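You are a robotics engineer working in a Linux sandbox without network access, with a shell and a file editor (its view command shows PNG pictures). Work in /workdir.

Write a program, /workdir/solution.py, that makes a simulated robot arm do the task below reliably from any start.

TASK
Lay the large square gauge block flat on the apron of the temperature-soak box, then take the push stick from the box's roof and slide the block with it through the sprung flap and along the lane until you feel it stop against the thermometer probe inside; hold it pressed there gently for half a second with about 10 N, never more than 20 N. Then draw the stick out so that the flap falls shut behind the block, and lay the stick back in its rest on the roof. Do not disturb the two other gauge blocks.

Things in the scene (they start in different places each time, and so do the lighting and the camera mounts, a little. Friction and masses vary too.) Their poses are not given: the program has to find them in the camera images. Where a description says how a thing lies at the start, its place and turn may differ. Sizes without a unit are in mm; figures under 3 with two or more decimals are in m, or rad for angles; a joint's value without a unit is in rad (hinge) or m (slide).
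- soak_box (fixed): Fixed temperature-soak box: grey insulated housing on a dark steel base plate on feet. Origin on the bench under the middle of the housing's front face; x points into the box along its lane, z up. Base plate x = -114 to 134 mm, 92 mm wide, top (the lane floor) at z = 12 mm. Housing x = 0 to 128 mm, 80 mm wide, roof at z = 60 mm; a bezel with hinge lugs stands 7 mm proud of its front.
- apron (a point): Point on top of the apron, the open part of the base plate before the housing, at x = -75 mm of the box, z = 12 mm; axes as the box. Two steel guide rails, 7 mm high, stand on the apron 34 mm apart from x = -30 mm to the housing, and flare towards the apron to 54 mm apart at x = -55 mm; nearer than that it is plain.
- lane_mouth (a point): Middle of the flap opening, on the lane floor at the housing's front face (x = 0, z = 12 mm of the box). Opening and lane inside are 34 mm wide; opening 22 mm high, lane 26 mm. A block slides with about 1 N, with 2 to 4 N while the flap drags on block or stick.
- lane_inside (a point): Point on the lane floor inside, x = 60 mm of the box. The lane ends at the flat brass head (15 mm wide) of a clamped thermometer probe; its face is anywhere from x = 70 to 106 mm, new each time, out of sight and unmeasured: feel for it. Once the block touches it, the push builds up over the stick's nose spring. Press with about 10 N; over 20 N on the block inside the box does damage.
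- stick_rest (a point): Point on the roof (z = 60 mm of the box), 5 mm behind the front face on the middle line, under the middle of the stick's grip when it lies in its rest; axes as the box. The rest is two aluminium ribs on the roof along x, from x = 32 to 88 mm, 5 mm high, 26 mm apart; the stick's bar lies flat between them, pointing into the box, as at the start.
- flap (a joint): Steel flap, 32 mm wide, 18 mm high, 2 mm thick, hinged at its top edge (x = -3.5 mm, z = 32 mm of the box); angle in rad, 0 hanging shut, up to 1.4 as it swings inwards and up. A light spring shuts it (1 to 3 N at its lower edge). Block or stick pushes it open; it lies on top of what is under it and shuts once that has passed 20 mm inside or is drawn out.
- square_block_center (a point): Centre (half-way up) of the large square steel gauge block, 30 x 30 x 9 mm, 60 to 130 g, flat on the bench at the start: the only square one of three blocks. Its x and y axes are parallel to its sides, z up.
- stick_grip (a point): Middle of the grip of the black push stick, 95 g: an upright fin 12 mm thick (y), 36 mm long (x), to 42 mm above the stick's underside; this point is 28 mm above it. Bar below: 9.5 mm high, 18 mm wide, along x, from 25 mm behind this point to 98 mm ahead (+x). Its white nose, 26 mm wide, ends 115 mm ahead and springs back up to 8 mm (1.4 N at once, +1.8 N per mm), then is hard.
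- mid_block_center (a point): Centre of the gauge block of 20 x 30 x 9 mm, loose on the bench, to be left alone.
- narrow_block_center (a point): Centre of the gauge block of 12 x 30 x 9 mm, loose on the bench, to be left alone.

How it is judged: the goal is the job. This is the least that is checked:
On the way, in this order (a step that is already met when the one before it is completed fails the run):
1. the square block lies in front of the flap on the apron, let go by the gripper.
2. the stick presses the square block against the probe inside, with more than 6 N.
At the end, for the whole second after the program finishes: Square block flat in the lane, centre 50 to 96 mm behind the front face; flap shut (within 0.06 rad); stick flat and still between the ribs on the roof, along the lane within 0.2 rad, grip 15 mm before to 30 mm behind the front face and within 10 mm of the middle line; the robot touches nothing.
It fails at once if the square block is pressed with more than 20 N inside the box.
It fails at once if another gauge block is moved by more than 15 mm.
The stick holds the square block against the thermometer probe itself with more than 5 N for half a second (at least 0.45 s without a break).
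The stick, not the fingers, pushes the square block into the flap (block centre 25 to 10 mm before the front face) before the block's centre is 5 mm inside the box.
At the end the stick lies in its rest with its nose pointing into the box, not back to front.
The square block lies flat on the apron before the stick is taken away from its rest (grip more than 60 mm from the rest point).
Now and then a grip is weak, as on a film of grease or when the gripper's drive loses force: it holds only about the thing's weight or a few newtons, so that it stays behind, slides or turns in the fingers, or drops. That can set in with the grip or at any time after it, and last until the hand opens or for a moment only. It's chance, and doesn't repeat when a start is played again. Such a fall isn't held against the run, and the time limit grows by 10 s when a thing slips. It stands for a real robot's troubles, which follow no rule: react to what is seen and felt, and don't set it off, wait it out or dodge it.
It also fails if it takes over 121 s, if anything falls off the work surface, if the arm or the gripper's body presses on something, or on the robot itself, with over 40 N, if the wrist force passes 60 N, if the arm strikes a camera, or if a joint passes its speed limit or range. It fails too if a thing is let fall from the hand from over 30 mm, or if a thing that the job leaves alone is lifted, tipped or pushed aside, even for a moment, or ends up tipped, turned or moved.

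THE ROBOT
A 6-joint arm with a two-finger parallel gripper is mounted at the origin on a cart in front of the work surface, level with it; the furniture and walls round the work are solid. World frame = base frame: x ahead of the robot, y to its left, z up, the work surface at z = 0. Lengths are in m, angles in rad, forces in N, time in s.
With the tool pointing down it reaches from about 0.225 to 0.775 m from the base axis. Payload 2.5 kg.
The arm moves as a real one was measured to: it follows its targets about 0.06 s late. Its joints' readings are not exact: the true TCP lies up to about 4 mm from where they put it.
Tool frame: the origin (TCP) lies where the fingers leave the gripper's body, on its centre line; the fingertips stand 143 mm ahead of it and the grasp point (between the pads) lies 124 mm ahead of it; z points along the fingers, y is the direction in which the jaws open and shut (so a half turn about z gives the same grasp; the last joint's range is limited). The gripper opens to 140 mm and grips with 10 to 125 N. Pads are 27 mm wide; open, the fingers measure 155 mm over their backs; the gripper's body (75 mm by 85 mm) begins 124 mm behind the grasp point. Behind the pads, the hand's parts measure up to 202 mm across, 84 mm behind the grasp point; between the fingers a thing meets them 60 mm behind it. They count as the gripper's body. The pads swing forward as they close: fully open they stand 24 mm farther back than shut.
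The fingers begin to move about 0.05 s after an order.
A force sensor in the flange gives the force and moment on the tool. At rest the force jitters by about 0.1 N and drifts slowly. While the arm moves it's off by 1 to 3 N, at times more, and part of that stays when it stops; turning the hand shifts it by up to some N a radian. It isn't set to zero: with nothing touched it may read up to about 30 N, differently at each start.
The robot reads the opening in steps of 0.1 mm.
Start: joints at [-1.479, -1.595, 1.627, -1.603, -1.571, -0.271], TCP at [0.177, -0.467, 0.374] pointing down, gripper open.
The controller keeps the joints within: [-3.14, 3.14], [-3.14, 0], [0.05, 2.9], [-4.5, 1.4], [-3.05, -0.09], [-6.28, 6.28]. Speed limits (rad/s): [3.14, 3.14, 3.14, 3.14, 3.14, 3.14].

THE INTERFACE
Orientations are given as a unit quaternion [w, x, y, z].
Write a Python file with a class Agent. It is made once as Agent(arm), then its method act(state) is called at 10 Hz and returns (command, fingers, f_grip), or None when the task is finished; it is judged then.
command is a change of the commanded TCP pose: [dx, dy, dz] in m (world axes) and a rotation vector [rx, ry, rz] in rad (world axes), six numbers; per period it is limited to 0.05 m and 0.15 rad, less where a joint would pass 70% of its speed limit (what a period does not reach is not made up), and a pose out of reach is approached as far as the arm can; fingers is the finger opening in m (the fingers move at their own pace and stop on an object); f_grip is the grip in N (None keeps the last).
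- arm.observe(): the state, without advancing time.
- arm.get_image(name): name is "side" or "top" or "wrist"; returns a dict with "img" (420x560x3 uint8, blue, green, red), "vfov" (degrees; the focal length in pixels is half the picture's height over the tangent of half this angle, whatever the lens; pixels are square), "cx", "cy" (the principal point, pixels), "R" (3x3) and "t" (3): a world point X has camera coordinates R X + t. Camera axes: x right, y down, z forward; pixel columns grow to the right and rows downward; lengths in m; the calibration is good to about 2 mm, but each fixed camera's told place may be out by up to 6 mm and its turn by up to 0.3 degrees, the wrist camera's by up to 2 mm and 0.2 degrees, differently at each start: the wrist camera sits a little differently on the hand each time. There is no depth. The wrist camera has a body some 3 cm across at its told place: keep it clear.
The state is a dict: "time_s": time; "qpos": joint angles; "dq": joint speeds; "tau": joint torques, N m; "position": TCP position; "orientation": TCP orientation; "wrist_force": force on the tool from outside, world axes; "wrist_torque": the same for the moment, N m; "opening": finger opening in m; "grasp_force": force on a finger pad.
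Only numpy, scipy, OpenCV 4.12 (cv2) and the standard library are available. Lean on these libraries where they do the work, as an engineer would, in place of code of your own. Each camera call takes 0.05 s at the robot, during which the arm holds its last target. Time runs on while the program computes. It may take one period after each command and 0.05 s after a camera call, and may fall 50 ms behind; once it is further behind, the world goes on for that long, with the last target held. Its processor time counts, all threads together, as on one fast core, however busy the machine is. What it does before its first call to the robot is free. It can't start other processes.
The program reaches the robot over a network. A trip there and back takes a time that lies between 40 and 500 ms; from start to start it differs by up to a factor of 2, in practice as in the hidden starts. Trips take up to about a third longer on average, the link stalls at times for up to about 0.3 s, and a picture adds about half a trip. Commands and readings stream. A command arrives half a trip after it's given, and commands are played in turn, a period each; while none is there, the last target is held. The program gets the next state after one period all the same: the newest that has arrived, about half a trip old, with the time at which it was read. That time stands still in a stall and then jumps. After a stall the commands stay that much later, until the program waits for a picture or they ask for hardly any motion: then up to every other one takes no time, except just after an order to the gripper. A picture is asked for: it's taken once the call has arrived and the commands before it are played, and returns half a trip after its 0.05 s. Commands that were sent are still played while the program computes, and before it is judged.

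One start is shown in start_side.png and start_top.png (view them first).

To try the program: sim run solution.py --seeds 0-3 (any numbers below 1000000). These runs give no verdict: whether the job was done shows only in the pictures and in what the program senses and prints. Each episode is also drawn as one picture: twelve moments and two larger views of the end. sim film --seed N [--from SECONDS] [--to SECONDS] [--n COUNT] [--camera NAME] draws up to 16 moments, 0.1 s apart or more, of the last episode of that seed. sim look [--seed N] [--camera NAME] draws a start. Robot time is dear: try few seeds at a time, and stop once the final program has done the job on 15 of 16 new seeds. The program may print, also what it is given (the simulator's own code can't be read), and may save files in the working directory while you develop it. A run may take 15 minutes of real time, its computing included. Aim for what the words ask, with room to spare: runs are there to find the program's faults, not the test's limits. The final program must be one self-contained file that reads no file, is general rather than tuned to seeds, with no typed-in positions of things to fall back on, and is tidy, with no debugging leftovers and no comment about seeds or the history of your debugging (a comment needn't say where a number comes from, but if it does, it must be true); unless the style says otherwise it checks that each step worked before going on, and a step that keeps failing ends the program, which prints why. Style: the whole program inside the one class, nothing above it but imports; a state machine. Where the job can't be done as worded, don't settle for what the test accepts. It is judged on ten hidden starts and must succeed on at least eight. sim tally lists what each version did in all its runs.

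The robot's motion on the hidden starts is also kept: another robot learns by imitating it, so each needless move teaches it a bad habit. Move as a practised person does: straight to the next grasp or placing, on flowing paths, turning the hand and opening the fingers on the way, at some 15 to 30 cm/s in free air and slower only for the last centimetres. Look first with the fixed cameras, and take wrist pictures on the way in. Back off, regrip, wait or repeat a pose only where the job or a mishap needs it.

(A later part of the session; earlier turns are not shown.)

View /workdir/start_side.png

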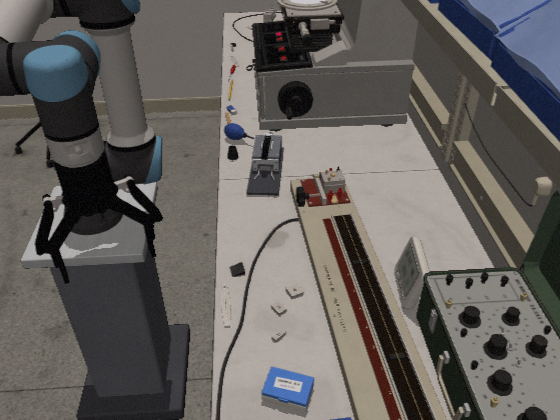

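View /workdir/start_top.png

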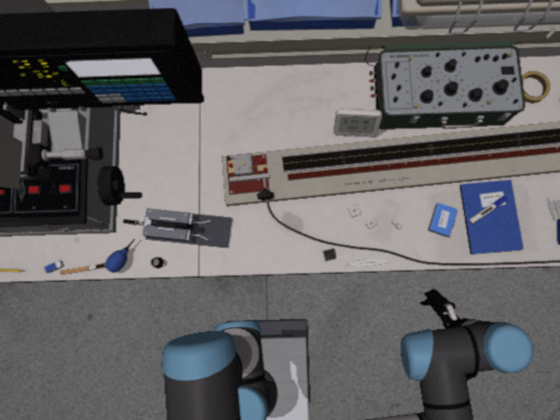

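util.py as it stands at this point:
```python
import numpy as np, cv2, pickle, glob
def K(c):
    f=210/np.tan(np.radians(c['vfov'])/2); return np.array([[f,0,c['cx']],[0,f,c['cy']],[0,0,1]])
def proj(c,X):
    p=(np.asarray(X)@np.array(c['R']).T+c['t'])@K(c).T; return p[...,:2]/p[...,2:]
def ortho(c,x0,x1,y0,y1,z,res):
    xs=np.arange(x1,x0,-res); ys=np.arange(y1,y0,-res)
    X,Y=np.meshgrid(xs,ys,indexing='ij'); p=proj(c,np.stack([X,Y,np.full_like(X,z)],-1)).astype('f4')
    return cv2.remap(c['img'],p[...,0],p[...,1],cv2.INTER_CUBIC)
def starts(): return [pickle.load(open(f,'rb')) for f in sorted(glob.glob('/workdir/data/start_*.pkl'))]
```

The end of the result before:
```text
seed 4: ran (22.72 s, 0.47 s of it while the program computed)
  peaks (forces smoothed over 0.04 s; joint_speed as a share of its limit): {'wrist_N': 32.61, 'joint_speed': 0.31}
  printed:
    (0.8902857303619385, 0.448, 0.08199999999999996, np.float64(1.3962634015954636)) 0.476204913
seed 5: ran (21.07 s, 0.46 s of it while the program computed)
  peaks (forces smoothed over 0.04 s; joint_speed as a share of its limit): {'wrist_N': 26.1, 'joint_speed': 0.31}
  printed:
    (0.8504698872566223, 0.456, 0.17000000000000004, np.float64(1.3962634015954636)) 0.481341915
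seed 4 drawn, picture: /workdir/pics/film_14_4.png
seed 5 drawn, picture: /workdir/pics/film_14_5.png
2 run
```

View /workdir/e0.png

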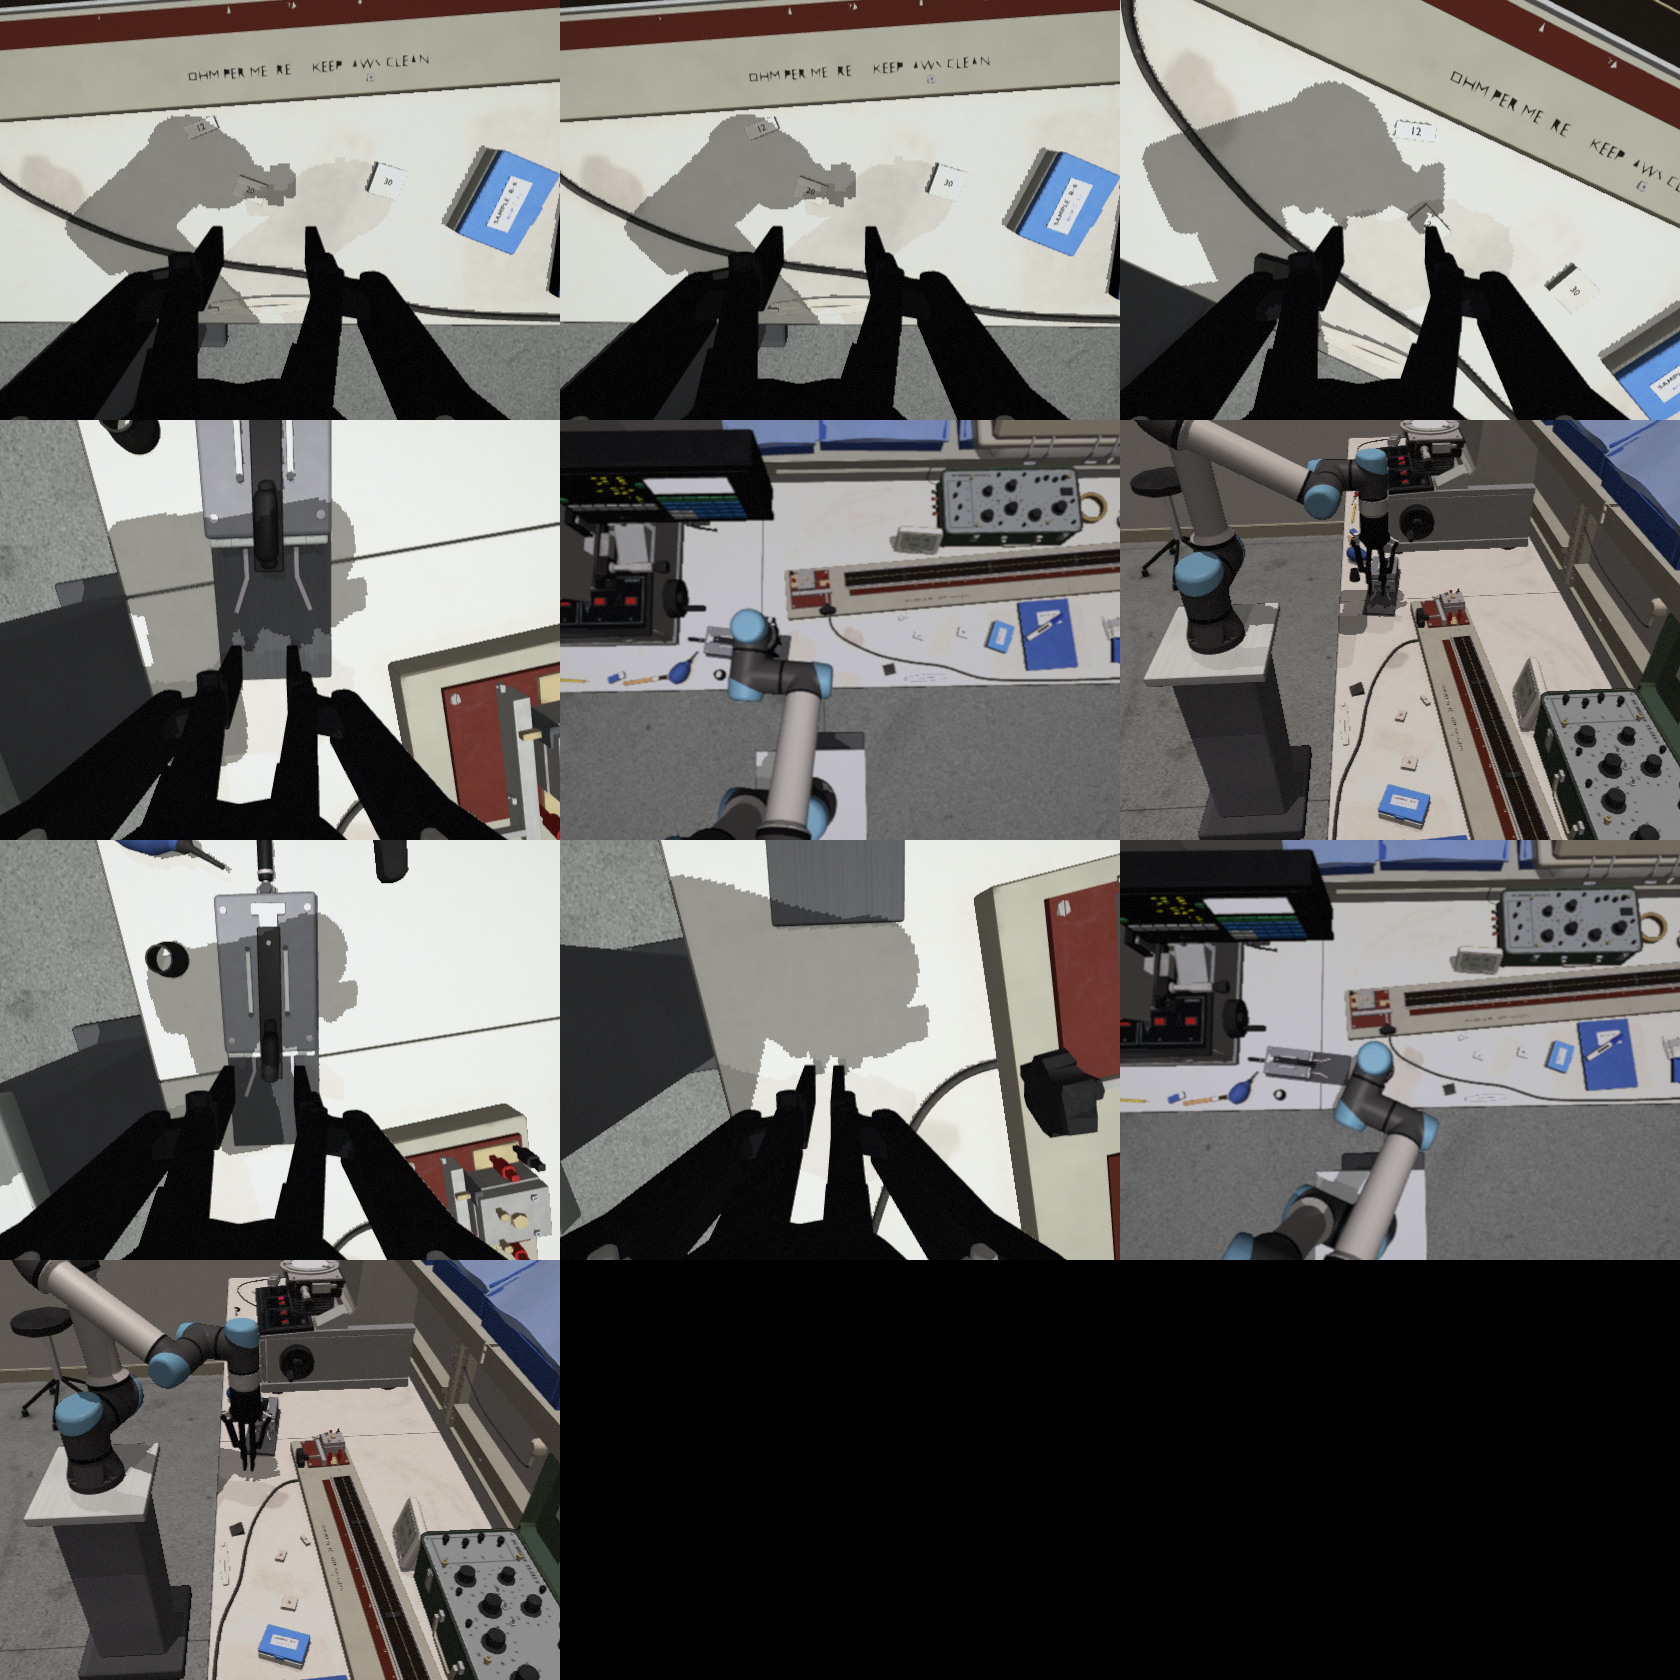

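```bash
cd /workdir; python3 -c "
from util import *
np.set_printoptions(precision=2,suppress=True,linewidth=170)
ims=[]
for k,f in enumerate(sorted(glob.glob('data/ex_*'))):
    log,pics=pickle.load(open(f,'rb'))
    f0=log[0][0]['wrist_force']
    for i,(s,p) in enumerate(log):
        if k==0 or i>len(log)-60: print(i,'%.2f'%s['time_s'],p[:3]*1e3-[0,0,143],(s['position']-p[:3])*1e3,s['wrist_force']-f0,s['wrist_torque']-log[0][0]['wrist_torque'],'%.1f'%(s['opening']*1e3))
    for c in pics:
        if c['name']=='wrist': print(c['p'], c['s']['time_s'],(-c['R'].T@c['t']-c['p'][:3])*1e3)
    ims+=[ortho(pics[j],.42,.58,-.55,-.22,.009,.0004) for j in (2,4)]
cv2.imwrite('o1.png',np.vstack([np.hstack(ims[:2]),np.hstack(ims[2:])]))
"
```

View /workdir/e1.png

View /workdir/o1.png

```text
0 0.00 [ 177.46 -467.46  231.3 ] [0. 0. 0.] [0. 0. 0.] [0. 0. 0.] 140.0
1 1.12 [ 179.1  -466.8   230.68] [-1.66 -0.64  0.62] [ 0.19 -0.06  0.25] [0. 0. 0.] 140.0
2 1.23 [ 183.96 -464.85  228.83] [-6.5  -2.61  2.46] [-0.16 -0.19 -0.11] [ 0.  0. -0.] 140.0
3 1.32 [ 191.95 -461.64  225.79] [-13.64  -5.51   5.2 ] [-0.25  0.17 -0.43] [-0.01  0.01  0.01] 128.0
4 1.43 [ 202.88 -457.25  221.63] [-21.23  -8.56   8.09] [ 0.11 -1.23 -0.2 ] [-0.05  0.01 -0.02] 103.1
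5 1.52 [ 216.51 -451.78  216.45] [-28.33 -11.43  10.78] [ 0.04 -0.79 -0.36] [-0.03  0.01  0.01] 78.1
6 1.62 [ 232.53 -445.35  210.35] [-35.65 -14.37  13.58] [ 0.18 -0.17  0.06] [-0.05  0.02  0.01] 55.7
7 1.73 [ 250.6  -438.09  203.48] [-41.6  -16.8   15.86] [-0.3  -0.84  0.37] [-0.02  0.03  0.06] 54.9
8 1.82 [ 270.29 -430.19  195.98] [-46.57 -18.83  17.72] [ 0.1  -0.94 -0.49] [-0.05  0.03  0.07] 54.9
9 1.91 [ 291.18 -421.8   188.03] [-53.48 -21.61  20.38] [-0.07 -0.6   0.57] [-0.04  0.03  0.09] 54.9
10 1.98 [ 312.8  -413.12  179.81] [-61.38 -24.8   23.31] [-0.94 -1.11  0.96] [-0.06  0.05  0.12] 54.9
11 2.12 [ 334.66 -404.34  171.49] [-58.17 -23.51  22.19] [-1.   -1.4   0.32] [-0.11  0.1   0.17] 54.9
12 2.23 [ 356.28 -395.66  163.27] [-58.68 -23.73  22.36] [-1.07 -1.12  1.03] [-0.07  0.12  0.23] 54.9
13 2.33 [ 377.17 -387.27  155.32] [-58.12 -23.51  22.18] [-1.74 -1.93 -0.55] [-0.09  0.    0.26] 54.9
14 2.42 [ 396.87 -379.36  147.83] [-57.84 -23.37  22.05] [-2.   -2.73  0.15] [-0.06  0.01  0.31] 54.9
15 2.52 [ 414.93 -372.11  140.95] [-52.69 -21.28  20.07] [-1.08 -2.25 -0.33] [-0.11  0.    0.37] 54.9
16 2.62 [ 430.95 -365.68  134.86] [-48.15 -19.45  18.36] [-0.61 -0.9   0.62] [-0.08 -0.01  0.41] 54.9
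17 2.73 [ 444.58 -360.2   129.67] [-42.59 -17.16  16.21] [-1.23 -1.01  0.27] [-0.11 -0.01  0.47] 54.9
18 2.83 [ 455.51 -355.82  125.51] [-36.05 -14.51  13.69] [-1.   -2.15  0.16] [-0.09 -0.03  0.48] 54.9
19 2.91 [ 463.5  -352.61  122.47] [-31.04 -12.46  11.76] [-0.59 -1.98 -0.16] [-0.07 -0.07  0.5 ] 54.9
20 3.02 [ 468.37 -350.66  120.62] [-20.68  -8.3    7.84] [-0.78 -2.15  0.03] [-0.11 -0.04  0.56] 54.9
21 3.12 [ 470. -350.  120.] [-12.23  -4.86   4.57] [-1.07 -2.78  0.37] [-0.1  -0.04  0.57] 54.9
22 3.58 [ 470. -350.  120.] [ 0.    0.02 -0.03] [-1.71 -2.26 -0.29] [-0.14 -0.01  0.6 ] 54.9
23 3.68 [ 470. -350.  120.] [ 0.    0.01 -0.04] [-1.6  -2.37 -0.2 ] [-0.14 -0.02  0.6 ] 54.9
24 3.78 [ 470. -350.  120.] [-0.03 -0.02  0.03] [-1.66 -2.41 -0.49] [-0.14 -0.02  0.6 ] 54.9
25 4.23 [ 470.   -347.52  116.53] [-0.02 -2.49  3.45] [-1.79 -2.37 -0.24] [-0.15 -0.01  0.6 ] 54.9
26 4.33 [ 470.   -340.59  106.82] [-0.02 -9.43 13.2 ] [-1.45 -2.31 -0.27] [-0.15 -0.02  0.6 ] 54.9
27 4.41 [ 470.   -330.56   92.79] [  0.01 -18.72  26.19] [-0.89 -2.26  0.88] [-0.16 -0.02  0.59] 54.9
28 4.53 [ 470.   -319.44   77.21] [  0.06 -24.57  34.33] [-2.12 -2.95  0.66] [-0.17 -0.02  0.63] 54.9
29 4.63 [ 470.   -309.41   63.18] [  0.07 -26.02  36.27] [-0.09 -2.48 -0.3 ] [-0.16 -0.05  0.66] 54.9
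30 4.73 [ 470.   -302.48   53.47] [  0.07 -22.24  31.01] [-1.15 -1.27  0.52] [-0.15 -0.06  0.7 ] 54.9
31 4.83 [ 470. -300.   50.] [  0.03 -14.93  20.82] [-2.07 -2.27 -1.2 ] [-0.14 -0.02  0.76] 54.9
32 5.27 [ 469.89 -298.44   50.04] [ 0.09 -1.54 -0.07] [-0.98 -3.03  0.5 ] [-0.14 -0.06  0.79] 54.9
33 5.38 [ 469.58 -293.78   50.16] [ 0.42 -6.24 -0.15] [-0.8  -3.02  0.34] [-0.14 -0.07  0.79] 54.9
34 5.47 [ 469.05 -286.09   50.35] [  0.87 -13.21  -0.36] [-0.7  -3.49 -0.4 ] [-0.19 -0.08  0.8 ] 45.0
35 5.58 [ 468.33 -275.5    50.62] [  1.32 -20.48  -0.62] [-0.2  -3.45 -0.55] [-0.21 -0.09  0.82] 30.1
36 5.67 [ 467.42 -262.17   50.95] [  1.9  -28.2   -0.75] [-0.88 -4.3  -0.63] [-0.21 -0.1   0.82] 30.0
37 5.78 [ 466.34 -246.32   51.36] [  2.31 -34.18  -0.89] [-0.8  -3.62  0.89] [-0.18 -0.06  0.83] 30.0
38 5.88 [ 465.1  -228.18   51.81] [  2.75 -40.23  -1.04] [-1.1  -3.68  0.64] [-0.16 -0.07  0.82] 30.0
39 5.97 [ 463.73 -208.06   52.32] [  3.21 -47.    -1.22] [-0.72 -3.84  0.23] [-0.19 -0.11  0.83] 30.0
40 6.08 [ 462.24 -186.26   52.87] [  3.5  -50.35  -1.29] [-0.33 -3.7  -0.13] [-0.18 -0.1   0.85] 30.0
41 6.17 [ 460.66 -163.14   53.45] [  4.03 -57.48  -1.39] [-0.28 -4.94  0.08] [-0.23 -0.08  0.86] 30.0
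42 6.28 [ 459.02 -139.04   54.06] [  4.13 -59.18  -1.51] [-1.5  -3.62  0.05] [-0.2  -0.09  0.89] 30.0
43 6.38 [ 457.34 -114.37   54.69] [  4.45 -63.34  -1.6 ] [-0.61 -3.54 -0.06] [-0.19 -0.09  0.9 ] 30.0
44 6.47 [455.64 -89.49  55.31] [  4.56 -64.72  -1.62] [-0.02 -4.63 -0.52] [-0.19 -0.15  0.89] 30.0
45 6.58 [453.96 -64.82  55.94] [  4.45 -63.02  -1.58] [-0.05 -4.44 -0.11] [-0.2  -0.12  0.92] 30.0
46 6.68 [452.31 -40.72  56.55] [  4.41 -62.35  -1.57] [-0.24 -3.25  0.05] [-0.17 -0.14  0.9 ] 30.0
47 6.78 [450.74 -17.6   57.13] [  4.29 -60.69  -1.51] [-1.06 -4.58 -0.61] [-0.17 -0.16  0.92] 30.0
48 6.88 [449.25   4.2   57.68] [  4.12 -58.09  -1.45] [ 0.48 -3.18 -0.99] [-0.16 -0.13  0.92] 30.0
49 6.98 [447.88  24.32  58.19] [  3.87 -54.54  -1.34] [-0.24 -4.36 -0.68] [-0.16 -0.15  0.92] 30.0
50 7.08 [446.64  42.46  58.64] [  3.68 -51.98  -1.29] [-0.77 -4.56 -0.06] [-0.16 -0.14  0.93] 30.0
51 7.17 [445.56  58.31  59.05] [  3.29 -46.66  -1.14] [-1.31 -3.73  0.68] [-0.16 -0.14  0.93] 30.0
52 7.28 [444.65  71.64  59.38] [  2.74 -39.09  -0.98] [ 0.02 -4.66  0.15] [-0.13 -0.17  0.92] 30.0
53 7.38 [443.93  82.23  59.65] [  2.37 -33.92  -0.84] [ 1.2  -4.6  -0.09] [-0.14 -0.19  0.94] 30.0
54 7.48 [443.4   89.92  59.84] [  1.78 -25.54  -0.62] [ 1.28 -4.08  0.24] [-0.12 -0.18  0.92] 30.0
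55 7.58 [443.08  94.58  59.96] [  1.31 -19.01  -0.48] [ 0.31 -4.5  -0.48] [-0.13 -0.16  0.93] 30.0
56 7.68 [442.98  96.14  60.  ] [  0.7  -10.38  -0.24] [-0.36 -4.44 -0.24] [-0.15 -0.15  0.92] 30.0
57 8.78 [442.98  96.14  65.73] [-0.02 -0.01 -5.74] [ 0.39 -4.37 -0.07] [-0.14 -0.15  0.91] 30.0
58 8.88 [442.98  96.14  80.73] [ -0.    -0.01 -20.72] [ 0.21 -4.2   0.09] [-0.15 -0.14  0.9 ] 30.0
59 8.97 [442.98  96.14  99.27] [ -0.12  -0.   -36.38] [ 0.39 -4.55 -0.3 ] [-0.15 -0.17  0.91] 39.3
60 9.07 [442.98  96.14 114.27] [ -0.12  -0.   -40.86] [ 0.61 -4.45 -0.3 ] [-0.12 -0.2   0.9 ] 40.0
61 9.18 [442.98  96.14 120.  ] [  0.06  -0.03 -29.56] [ 0.44 -4.17  0.46] [-0.15 -0.18  0.92] 40.0
62 9.27 [443.91 101.42 120.33] [ -0.78  -5.28 -14.25] [ 0.51 -4.13  0.73] [-0.14 -0.17  0.9 ] 40.0
63 9.38 [446.45 115.84 121.25] [ -3.31 -19.68  -3.61] [ 0.62 -4.    0.23] [-0.16 -0.15  0.91] 40.0
64 9.47 [449.92 135.53 122.5 ] [ -6.34 -36.6   -2.07] [-0.03 -4.92  0.2 ] [-0.19 -0.15  0.91] 40.0
65 9.57 [453.4  155.23 123.75] [ -8.26 -47.39  -2.96] [ 0.37 -5.17  0.14] [-0.24 -0.16  0.91] 40.0
66 9.68 [455.94 169.65 124.67] [ -7.52 -43.47  -2.67] [ 0.98 -4.73  0.69] [-0.19 -0.18  0.92] 40.0
67 9.78 [456.87 174.92 125.  ] [ -4.98 -28.99  -1.76] [ 0.85 -5.33  0.14] [-0.15 -0.17  0.91] 40.0
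68 10.23 [455.94 169.65 124.67] [0.91 5.31 0.34] [ 0.98 -4.65 -0.31] [-0.15 -0.19  0.92] 40.0
69 10.31 [453.4  155.23 123.75] [ 3.47 19.7   1.26] [ 0.65 -4.69 -0.1 ] [-0.16 -0.19  0.92] 40.0
70 10.43 [449.92 135.53 122.5 ] [ 6.52 36.98  2.32] [ 0.23 -3.27 -0.35] [-0.07 -0.18  0.89] 30.1
71 10.53 [446.45 115.84 121.25] [ 8.56 48.46  3.07] [-0.09 -3.5   0.32] [-0.03 -0.18  0.89] 12.3
72 10.62 [443.91 101.42 120.33] [ 8.27 46.55  2.91] [ 0.9  -3.19 -0.62] [-0.08 -0.17  0.88] 12.0
73 10.73 [442.98  96.14 120.  ] [ 5.47 30.5   1.93] [ 0.96 -3.66  0.83] [-0.16 -0.16  0.9 ] 12.0
74 10.83 [442.48  93.35 118.38] [ 2.87 15.92  2.48] [ 0.4  -4.12 -0.16] [-0.16 -0.14  0.89] 12.0
75 10.92 [441.05  85.2  113.65] [ 2.61 14.86  6.57] [-0.05 -4.96  0.44] [-0.26 -0.12  0.9 ] 12.0
76 11.03 [438.78  72.35 106.19] [ 4.01 22.4  13.14] [ 0.15 -4.03  0.84] [-0.16 -0.17  0.9 ] 12.0
77 11.13 [435.87  55.84  96.62] [ 6.04 33.76 19.73] [ 0.54 -3.57  0.38] [-0.1  -0.17  0.9 ] 12.0
78 11.22 [432.55  37.01  85.69] [ 7.76 43.42 25.29] [ 1.27 -4.55 -0.17] [-0.08 -0.2   0.9 ] 12.0
79 11.33 [429.09  17.39  74.31] [ 8.51 47.49 27.61] [ 0.99 -4.51  0.01] [-0.12 -0.2   0.9 ] 12.0
80 11.43 [425.77  -1.43  63.38] [ 8.77 48.73 28.34] [-0.3  -4.31  1.13] [-0.13 -0.18  0.9 ] 12.0
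81 11.53 [422.86 -17.94  53.81] [ 8.28 46.07 26.76] [ 0.71 -4.34  0.57] [-0.13 -0.18  0.89] 12.0
82 11.63 [420.6  -30.79  46.35] [ 7.13 39.63 23.  ] [ 1.09 -3.62  0.83] [-0.16 -0.15  0.89] 12.0
83 11.73 [419.16 -38.94  41.62] [ 5.37 30.01 17.35] [ 0.17 -4.54 -0.35] [-0.18 -0.15  0.9 ] 12.0
84 11.83 [418.67 -41.73  40.  ] [ 3.19 17.95 10.36] [ 0.37 -4.57  0.48] [-0.17 -0.15  0.9 ] 12.0
85 12.93 [419.25 -38.44  36.94] [-0.6  -3.28  3.04] [ 0.63 -4.35 -0.18] [-0.14 -0.17  0.91] 12.0
86 13.04 [420.77 -29.83  28.94] [ -2.09 -11.94  11.08] [ 0.5  -4.09 -0.12] [-0.14 -0.17  0.9 ] 12.0
87 13.14 [422.64 -19.17  19.06] [ -3.61 -20.83  19.36] [ 0.44 -4.57 -0.06] [-0.18 -0.16  0.91] 12.0
88 13.22 [424.16 -10.56  11.06] [ -4.29 -25.42  23.62] [ 0.21 -5.28  0.12] [-0.25 -0.18  0.92] 12.0
89 13.34 [424.74  -7.27   8.  ] [ -2.87 -16.94  15.73] [ 0.58 -4.22  0.22] [-0.19 -0.18  0.92] 12.0
90 13.44 [424.74  -7.27   8.  ] [-1.27 -7.31  6.77] [ 0.6  -4.3   0.37] [-0.15 -0.16  0.92] 12.0
91 13.54 [424.74  -7.27   8.  ] [-0.34 -1.46  1.32] [ 0.13 -4.2  -0.08] [-0.13 -0.16  0.91] 12.0
92 13.64 [424.74  -7.27   8.  ] [-0.08  0.11 -0.1 ] [ 0.53 -4.37  0.13] [-0.13 -0.17  0.92] 12.0
93 13.74 [424.74  -7.27   8.  ] [-0.03  0.06 -0.05] [ 0.63 -4.67  0.28] [-0.16 -0.16  0.91] 12.0
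94 13.83 [424.74  -7.27   8.  ] [-0.01 -0.   -0.02] [ 0.58 -4.43  0.23] [-0.16 -0.17  0.91] 12.0
95 13.94 [424.74  -7.27   8.  ] [-0.01 -0.01 -0.01] [ 0.52 -4.45  0.04] [-0.16 -0.16  0.92] 12.0
96 14.04 [424.74  -7.27   8.  ] [-0.  0.  0.] [ 0.58 -4.61  0.13] [-0.16 -0.17  0.91] 12.0
97 14.12 [424.74  -7.27   8.  ] [-0.   -0.    0.02] [ 0.46 -4.5  -0.07] [-0.16 -0.17  0.91] 12.0
98 14.23 [424.74  -7.27   7.8 ] [-0.01  0.    0.2 ] [ 0.79 -4.42  0.17] [-0.16 -0.17  0.91] 12.0
99 14.33 [424.74  -7.27   7.6 ] [-0.02  0.01  0.37] [ 0.73 -4.42  0.44] [-0.16 -0.17  0.91] 12.0
100 14.44 [424.74  -7.27   7.4 ] [-0.01  0.01  0.5 ] [ 0.59 -4.55 -0.08] [-0.16 -0.16  0.91] 12.0
101 14.54 [424.74  -7.27   7.2 ] [-0.01  0.    0.53] [ 0.64 -4.67  0.49] [-0.16 -0.16  0.92] 12.0
102 14.63 [424.74  -7.27   7.  ] [-0.03  0.01  0.51] [ 0.72 -4.36  0.18] [-0.16 -0.16  0.91] 12.0
103 14.74 [424.74  -7.27   6.8 ] [-0.   -0.01  0.54] [ 0.49 -4.28  0.01] [-0.15 -0.16  0.91] 12.0
104 14.83 [424.74  -7.27   6.6 ] [-0.02 -0.02  0.54] [ 0.24 -4.55  0.64] [-0.16 -0.14  0.91] 12.0
105 14.93 [424.74  -7.27   6.4 ] [-0.02 -0.    0.52] [ 0.12 -4.53  0.33] [-0.17 -0.13  0.91] 12.0
106 15.04 [424.74  -7.27   6.2 ] [-0.01  0.02  0.52] [ 0.26 -4.22  0.47] [-0.16 -0.13  0.91] 12.0
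107 15.14 [424.74  -7.27   6.  ] [-0.01  0.02  0.51] [ 0.17 -4.53  0.26] [-0.16 -0.13  0.91] 12.0
108 15.24 [424.74  -7.27   5.8 ] [-0.   -0.    0.54] [-0.08 -4.21  0.6 ] [-0.16 -0.12  0.9 ] 12.0
109 15.26 [424.74  -7.27   5.6 ] [-0.01  0.    0.7 ] [-0.13 -4.43  0.32] [-0.15 -0.12  0.9 ] 12.0
110 15.44 [424.74  -7.27   5.4 ] [-0.01 -0.01  0.54] [ 0.11 -4.31  0.14] [-0.14 -0.14  0.9 ] 12.0
111 15.53 [424.74  -7.27   5.2 ] [-0.02 -0.01  0.56] [-0.04 -4.3   0.16] [-0.15 -0.14  0.9 ] 12.0
112 15.62 [424.74  -7.27   5.  ] [-0.   -0.01  0.62] [ 0.01 -4.54  0.37] [-0.15 -0.14  0.9 ] 12.0
113 15.73 [424.74  -7.27   4.8 ] [-0.01 -0.    0.58] [ 0.38 -4.47  0.1 ] [-0.15 -0.14  0.9 ] 12.0
114 15.84 [424.74  -7.27   4.6 ] [-0.01 -0.01  0.58] [ 0.32 -4.25  0.19] [-0.14 -0.13  0.9 ] 12.0
115 15.94 [424.74  -7.27   4.4 ] [-0.03  0.01  0.56] [ 0.09 -4.38  0.11] [-0.14 -0.13  0.89] 12.0
116 16.04 [424.74  -7.27   4.2 ] [-0.01  0.    0.58] [ 0.08 -4.24  0.23] [-0.15 -0.13  0.89] 12.0
117 16.13 [424.74  -7.27   4.  ] [-0.01 -0.01  0.58] [ 0.26 -4.35  0.09] [-0.15 -0.13  0.9 ] 12.0
118 16.24 [424.74  -7.27   3.8 ] [ 0.01 -0.    0.59] [ 0.41 -4.47 -0.06] [-0.15 -0.15  0.91] 12.0
119 16.34 [424.74  -7.27   3.6 ] [-0.03 -0.01  0.56] [ 0.27 -4.62 -0.02] [-0.16 -0.15  0.91] 12.0
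120 16.42 [424.74  -7.27   3.4 ] [-0.01  0.01  0.61] [ 0.08 -4.59  0.28] [-0.15 -0.15  0.91] 12.0
121 16.53 [424.74  -7.27   3.2 ] [-0.01 -0.01  0.6 ] [ 0.45 -4.58  0.19] [-0.17 -0.15  0.92] 12.0
122 16.64 [424.74  -7.27   3.  ] [-0.01  0.01  0.58] [ 0.51 -4.18  0.51] [-0.15 -0.15  0.91] 12.0
123 16.74 [424.74  -7.27   2.8 ] [ 0.01 -0.01  0.59] [ 0.49 -4.08  0.22] [-0.15 -0.15  0.91] 12.0
124 16.84 [424.74  -7.27   2.6 ] [-0.02  0.01  0.56] [ 0.22 -4.28  0.47] [-0.17 -0.14  0.91] 12.0
125 16.93 [424.74  -7.27   2.4 ] [-0.03  0.    0.57] [ 0.34 -4.43  0.75] [-0.16 -0.13  0.9 ] 12.0
126 17.04 [424.74  -7.27   2.2 ] [-0.01 -0.01  0.59] [ 0.14 -4.54  0.5 ] [-0.17 -0.14  0.91] 12.0
127 17.14 [424.74  -7.27   2.  ] [-0.01  0.01  0.58] [ 0.36 -4.7   0.6 ] [-0.17 -0.13  0.91] 12.0
128 17.23 [424.74  -7.27   1.8 ] [-0.01 -0.    0.59] [ 0.28 -4.45  0.43] [-0.16 -0.14  0.9 ] 12.0
129 17.34 [424.74  -7.27   1.6 ] [-0.01 -0.    0.58] [ 0.32 -4.17  0.5 ] [-0.14 -0.15  0.9 ] 12.0
130 17.43 [424.74  -7.27   1.4 ] [-0.01 -0.01  0.59] [ 0.3  -4.29  0.38] [-0.15 -0.13  0.9 ] 12.0
131 17.52 [424.74  -7.27   1.2 ] [-0.    0.    0.62] [ 0.2  -4.45  0.35] [-0.14 -0.15  0.91] 12.0
132 17.63 [424.74  -7.27   1.  ] [-0.02  0.02  0.59] [ 0.11 -4.34  0.18] [-0.14 -0.13  0.9 ] 12.0
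133 17.74 [424.74  -7.27   0.8 ] [-0.02 -0.    0.58] [ 0.28 -4.38 -0.27] [-0.14 -0.14  0.9 ] 12.0
134 17.83 [424.74  -7.27   0.6 ] [ 0.03 -0.02  0.67] [-0.93 -3.72  3.84] [-0.01  0.25  0.9 ] 12.0
135 17.94 [424.74  -7.27   0.4 ] [ 0.07 -0.01  0.79] [-2.89 -3.31  8.77] [0.19 0.85 0.9 ] 12.0
136 18.04 [424.74  -7.27   0.4 ] [ 0.09 -0.02  0.74] [-5.11 -2.53 14.99] [0.45 1.74 0.9 ] 12.0
137 18.14 [424.74  -7.27   0.4 ] [ 0.09 -0.    0.71] [-7.69 -1.75 21.19] [0.7  2.63 0.91] 12.0
138 18.24 [424.74  -7.27   0.4 ] [ 0.11 -0.01  0.69] [-9.57 -1.25 24.53] [0.85 3.21 0.9 ] 12.0
139 18.33 [424.74  -7.27   0.4 ] [0.11 0.   0.71] [-9.38 -1.44 23.76] [0.83 3.13 0.9 ] 12.0
140 18.44 [424.74  -7.27   0.4 ] [0.11 0.01 0.71] [-9.36 -1.37 23.86] [0.82 3.12 0.89] 12.0
141 18.54 [424.74  -7.27   0.4 ] [0.1  0.02 0.67] [-9.28 -1.48 23.72] [0.82 3.12 0.9 ] 12.0
142 18.64 [424.74  -7.27   3.23] [ 0.11  0.02 -2.11] [-9.09 -1.38 23.87] [0.82 3.13 0.9 ] 12.0
143 18.74 [424.74  -7.27  10.63] [ 0.09  0.03 -9.53] [-9.43 -1.45 23.82] [0.82 3.12 0.9 ] 12.0
144 18.84 [424.74  -7.27  19.77] [ -0.02   0.02 -18.41] [ 0.15 -4.3  -0.8 ] [-0.16 -0.12  0.9 ] 12.0
145 18.94 [424.74  -7.27  27.17] [ -0.14   0.04 -22.9 ] [ 0.75 -4.02 -1.01] [-0.15 -0.14  0.91] 12.0
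146 19.02 [424.74  -7.27  30.  ] [ -0.09   0.02 -20.42] [ 0.33 -3.62 -0.75] [-0.14 -0.15  0.91] 12.0
147 19.14 [424.74  -7.27  30.  ] [ 0.04 -0.02 -9.46] [ 0.28 -4.11  0.22] [-0.14 -0.15  0.89] 12.0
148 19.23 [424.74  -7.27  30.  ] [ 0.09 -0.02 -3.43] [ 0.46 -4.13  0.74] [-0.12 -0.16  0.89] 12.0
149 19.34 [424.74  -7.27  30.  ] [ 0.1  -0.03  0.  ] [ 0.64 -4.64 -0.  ] [-0.14 -0.19  0.91] 12.0
150 19.43 [424.74  -7.27  30.  ] [ 0.03 -0.    0.09] [ 0.74 -4.36 -0.03] [-0.14 -0.19  0.91] 12.0
151 19.54 [424.74  -7.27  30.  ] [-0.    0.01  0.03] [ 0.94 -4.49 -0.14] [-0.16 -0.19  0.92] 12.0
[ 0.47 -0.35  0.26 -0.  ] 3.4833 [ 77.19 -12.17  81.72]
[ 0.47 -0.35  0.26 -0.  ] 4.1333 [ 78.09 -11.57  81.48]
[ 0.47 -0.3   0.19  0.5 ] 5.1833 [74.44 25.03 83.12]
[0.44 0.1  0.2  1.4 ] 8.025 [25.13 74.05 81.47]
[0.46 0.17 0.27 1.4 ] 10.1333 [24.38 72.16 81.28]
[ 0.42 -0.04  0.18  1.4 ] 12.1833 [25.24 76.36 82.31]
89 15.29 [416.74 -95.27   8.  ] [-0.02  0.08 -0.06] [ 5.16  1.82 -0.04] [ 0.1  -0.12 -0.14] 12.0
90 15.39 [416.74 -95.27   8.  ] [-0.02  0.02 -0.03] [5.45 1.65 0.25] [ 0.11 -0.12 -0.14] 12.0
91 15.50 [416.74 -95.27   8.  ] [-0.    0.02  0.  ] [5.18 1.91 0.1 ] [ 0.11 -0.12 -0.14] 12.0
92 15.59 [416.74 -95.27   8.  ] [-0.01 -0.01  0.  ] [5.19 1.82 0.  ] [ 0.11 -0.12 -0.14] 12.0
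93 15.69 [416.74 -95.27   7.8 ] [-0.02 -0.    0.21] [4.93 2.   0.28] [ 0.11 -0.11 -0.14] 12.0
94 15.80 [416.74 -95.27   7.6 ] [-0.02  0.01  0.4 ] [5.27 1.91 0.07] [ 0.11 -0.11 -0.15] 12.0
95 15.90 [416.74 -95.27   7.4 ] [ 0.01 -0.03  0.64] [5.3  1.73 0.16] [ 0.11 -0.12 -0.15] 12.0
96 15.98 [416.74 -95.27   7.2 ] [-0.01 -0.02  0.8 ] [5.27 1.73 0.18] [ 0.1  -0.12 -0.14] 12.0
97 16.07 [416.74 -95.27   7.  ] [ 0.02 -0.01  0.87] [5.1  1.79 0.38] [ 0.11 -0.12 -0.14] 12.0
98 16.18 [416.74 -95.27   6.8 ] [-0.01 -0.02  0.83] [4.89 1.77 0.31] [ 0.11 -0.11 -0.14] 12.0
99 16.30 [416.74 -95.27   6.6 ] [-0.02 -0.01  0.77] [4.93 1.52 0.02] [ 0.1  -0.11 -0.14] 12.0
100 16.40 [416.74 -95.27   6.4 ] [ 0.01 -0.01  0.81] [5.   1.63 0.42] [ 0.1  -0.11 -0.15] 12.0
101 16.48 [416.74 -95.27   6.2 ] [ 0.   -0.01  0.81] [4.79 1.71 0.33] [ 0.1  -0.11 -0.15] 12.0
102 16.60 [416.74 -95.27   6.  ] [-0.01 -0.02  0.76] [5.11 1.69 0.16] [ 0.1  -0.11 -0.14] 12.0
103 16.70 [416.74 -95.27   5.8 ] [-0.01  0.    0.78] [5.18 1.7  0.27] [ 0.11 -0.12 -0.15] 12.0
104 16.80 [416.74 -95.27   5.6 ] [0.   0.   0.78] [5.07 1.64 0.17] [ 0.11 -0.12 -0.14] 12.0
105 16.90 [416.74 -95.27   5.4 ] [-0.01  0.01  0.76] [4.92 1.46 0.19] [ 0.11 -0.1  -0.14] 12.0
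106 16.98 [416.74 -95.27   5.2 ] [-0.01 -0.    0.8 ] [4.94 1.53 0.38] [ 0.11 -0.1  -0.14] 12.0
107 17.10 [416.74 -95.27   5.  ] [-0.01  0.    0.78] [4.79 1.71 0.01] [ 0.11 -0.11 -0.16] 12.0
108 17.20 [416.74 -95.27   4.8 ] [-0.02 -0.    0.76] [4.7  1.79 0.23] [ 0.1  -0.11 -0.14] 12.0
109 17.30 [416.74 -95.27   4.6 ] [-0.01  0.    0.76] [4.95 1.84 0.19] [ 0.1  -0.11 -0.15] 12.0
110 17.39 [416.74 -95.27   4.4 ] [-0.02 -0.01  0.78] [4.99 1.92 0.35] [ 0.11 -0.11 -0.15] 12.0
111 17.48 [416.74 -95.27   4.2 ] [-0.02  0.01  0.79] [5.12 1.68 0.34] [ 0.11 -0.11 -0.14] 12.0
112 17.60 [416.74 -95.27   4.  ] [-0.02 -0.01  0.77] [5.32 1.55 0.26] [ 0.11 -0.12 -0.14] 12.0
113 17.70 [416.74 -95.27   3.8 ] [-0.01 -0.02  0.77] [5.24 2.09 0.16] [ 0.11 -0.12 -0.13] 12.0
114 17.79 [416.74 -95.27   3.6 ] [ 0.   -0.01  0.8 ] [5.31 2.08 0.12] [ 0.12 -0.12 -0.14] 12.0
115 17.89 [416.74 -95.27   3.4 ] [-0.  -0.   0.8] [5.28 2.15 0.23] [ 0.12 -0.12 -0.14] 12.0
116 17.98 [416.74 -95.27   3.2 ] [-0.02  0.01  0.79] [5.39 1.9  0.27] [ 0.12 -0.12 -0.15] 12.0
117 18.09 [416.74 -95.27   3.  ] [-0.03 -0.02  0.77] [5.31 1.9  0.31] [ 0.11 -0.12 -0.14] 12.0
118 18.20 [416.74 -95.27   2.8 ] [-0.01 -0.    0.77] [5.48 1.7  0.18] [ 0.1  -0.12 -0.14] 12.0
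119 18.30 [416.74 -95.27   2.6 ] [ 0.   -0.    0.78] [ 5.03  1.37 -0.1 ] [ 0.1  -0.12 -0.14] 12.0
120 18.40 [416.74 -95.27   2.4 ] [-0.   -0.02  0.77] [5.31 1.58 0.28] [ 0.11 -0.12 -0.14] 12.0
121 18.47 [416.74 -95.27   2.2 ] [-0.    0.01  0.84] [5.42 1.73 0.23] [ 0.1  -0.12 -0.14] 12.0
122 18.60 [416.74 -95.27   2.  ] [-0.01 -0.    0.77] [5.27 1.67 0.08] [ 0.11 -0.13 -0.14] 12.0
123 18.68 [416.74 -95.27   1.8 ] [-0.   -0.01  0.84] [5.14 1.53 0.29] [ 0.11 -0.12 -0.14] 12.0
124 18.78 [416.74 -95.27   1.6 ] [-0.02 -0.    0.8 ] [5.13 1.53 0.12] [ 0.11 -0.12 -0.15] 12.0
125 18.89 [416.74 -95.27   1.4 ] [-0.01 -0.01  0.79] [5.04 1.52 0.44] [ 0.1  -0.12 -0.14] 12.0
126 19.00 [416.74 -95.27   1.2 ] [-0.01 -0.    0.8 ] [5.12 1.7  0.5 ] [ 0.11 -0.11 -0.15] 12.0
127 19.09 [416.74 -95.27   1.  ] [-0.   -0.03  0.82] [5.06 1.54 0.17] [ 0.11 -0.11 -0.14] 12.0
128 19.20 [416.74 -95.27   0.8 ] [-0.01 -0.01  0.78] [5.26 1.42 0.3 ] [ 0.1  -0.12 -0.14] 12.0
129 19.30 [416.74 -95.27   0.6 ] [-0.   -0.02  0.79] [5.34 1.56 0.06] [ 0.11 -0.11 -0.15] 12.0
130 19.37 [416.74 -95.27   0.4 ] [ 0.02 -0.03  0.89] [4.55 2.26 3.12] [ 0.28  0.12 -0.14] 12.0
131 19.50 [416.74 -95.27   0.2 ] [ 0.07 -0.02  1.01] [ 2.04  3.76 10.  ] [ 0.76  0.93 -0.14] 12.0
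132 19.58 [416.74 -95.27   0.2 ] [ 0.08 -0.    0.97] [ 0.17  4.65 14.65] [ 1.11  1.57 -0.15] 12.0
133 19.70 [416.74 -95.27   0.2 ] [ 0.1  -0.01  0.93] [-2.61  5.93 21.51] [ 1.62  2.53 -0.14] 12.0
134 19.79 [416.74 -95.27   0.2 ] [0.11 0.01 0.89] [-4.61  7.58 27.45] [ 2.02  3.27 -0.13] 12.0
135 19.90 [416.74 -95.27   0.2 ] [0.12 0.01 0.88] [-6.16  8.48 30.59] [ 2.28  3.77 -0.15] 12.0
136 20.00 [416.74 -95.27   0.2 ] [ 0.13 -0.    0.89] [-6.03  8.36 30.02] [ 2.24  3.73 -0.14] 12.0
137 20.07 [416.74 -95.27   0.2 ] [0.13 0.02 0.88] [-5.92  8.21 30.13] [ 2.24  3.71 -0.15] 12.0
138 20.18 [416.74 -95.27   3.05] [ 0.13 -0.01 -1.95] [-5.6   8.13 30.05] [ 2.24  3.71 -0.15] 12.0
139 20.29 [416.74 -95.27  10.5 ] [ 0.13  0.01 -9.4 ] [-5.93  8.29 29.84] [ 2.24  3.71 -0.14] 12.0
140 20.38 [416.74 -95.27  19.7 ] [  0.11  -0.   -18.62] [-5.73  8.31 29.79] [ 2.23  3.71 -0.14] 12.0
141 20.48 [416.74 -95.27  27.15] [  0.02   0.05 -25.91] [2.5  2.94 5.18] [ 0.57  0.83 -0.14] 12.0
142 20.59 [416.74 -95.27  30.  ] [ -0.11   0.06 -25.84] [ 5.2   1.34 -0.74] [ 0.12 -0.1  -0.14] 12.0
143 20.69 [416.74 -95.27  30.  ] [ -0.06   0.03 -18.42] [ 5.25  1.84 -0.22] [ 0.12 -0.11 -0.14] 12.0
144 20.80 [416.74 -95.27  30.  ] [ 0.04 -0.03 -8.84] [5.12 1.16 0.65] [ 0.1  -0.12 -0.14] 12.0
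145 20.89 [416.74 -95.27  30.  ] [ 0.09 -0.08 -2.64] [5.21 1.78 0.55] [ 0.11 -0.12 -0.14] 12.0
146 20.99 [416.74 -95.27  30.  ] [ 0.1  -0.07  0.03] [4.84 2.   0.36] [ 0.13 -0.11 -0.14] 12.0
147 21.09 [416.74 -95.27  30.  ] [ 0.03 -0.02  0.11] [ 4.65  2.   -0.3 ] [ 0.12 -0.09 -0.15] 12.0
[ 0.47 -0.35  0.26 -0.  ] 3.9083 [ 77.19 -12.17  81.74]
[ 0.47 -0.35  0.26 -0.  ] 4.7083 [ 78.09 -11.58  81.5 ]
[ 0.47 -0.3   0.19  0.5 ] 5.9417 [74.44 24.98 83.15]
[0.43 0.01 0.2  1.4 ] 8.4833 [25.28 73.84 81.49]
[0.45 0.09 0.27 1.4 ] 11.075 [24.38 72.08 81.35]
[ 0.41 -0.13  0.18  1.4 ] 13.3333 [25.21 76.36 82.32]
```

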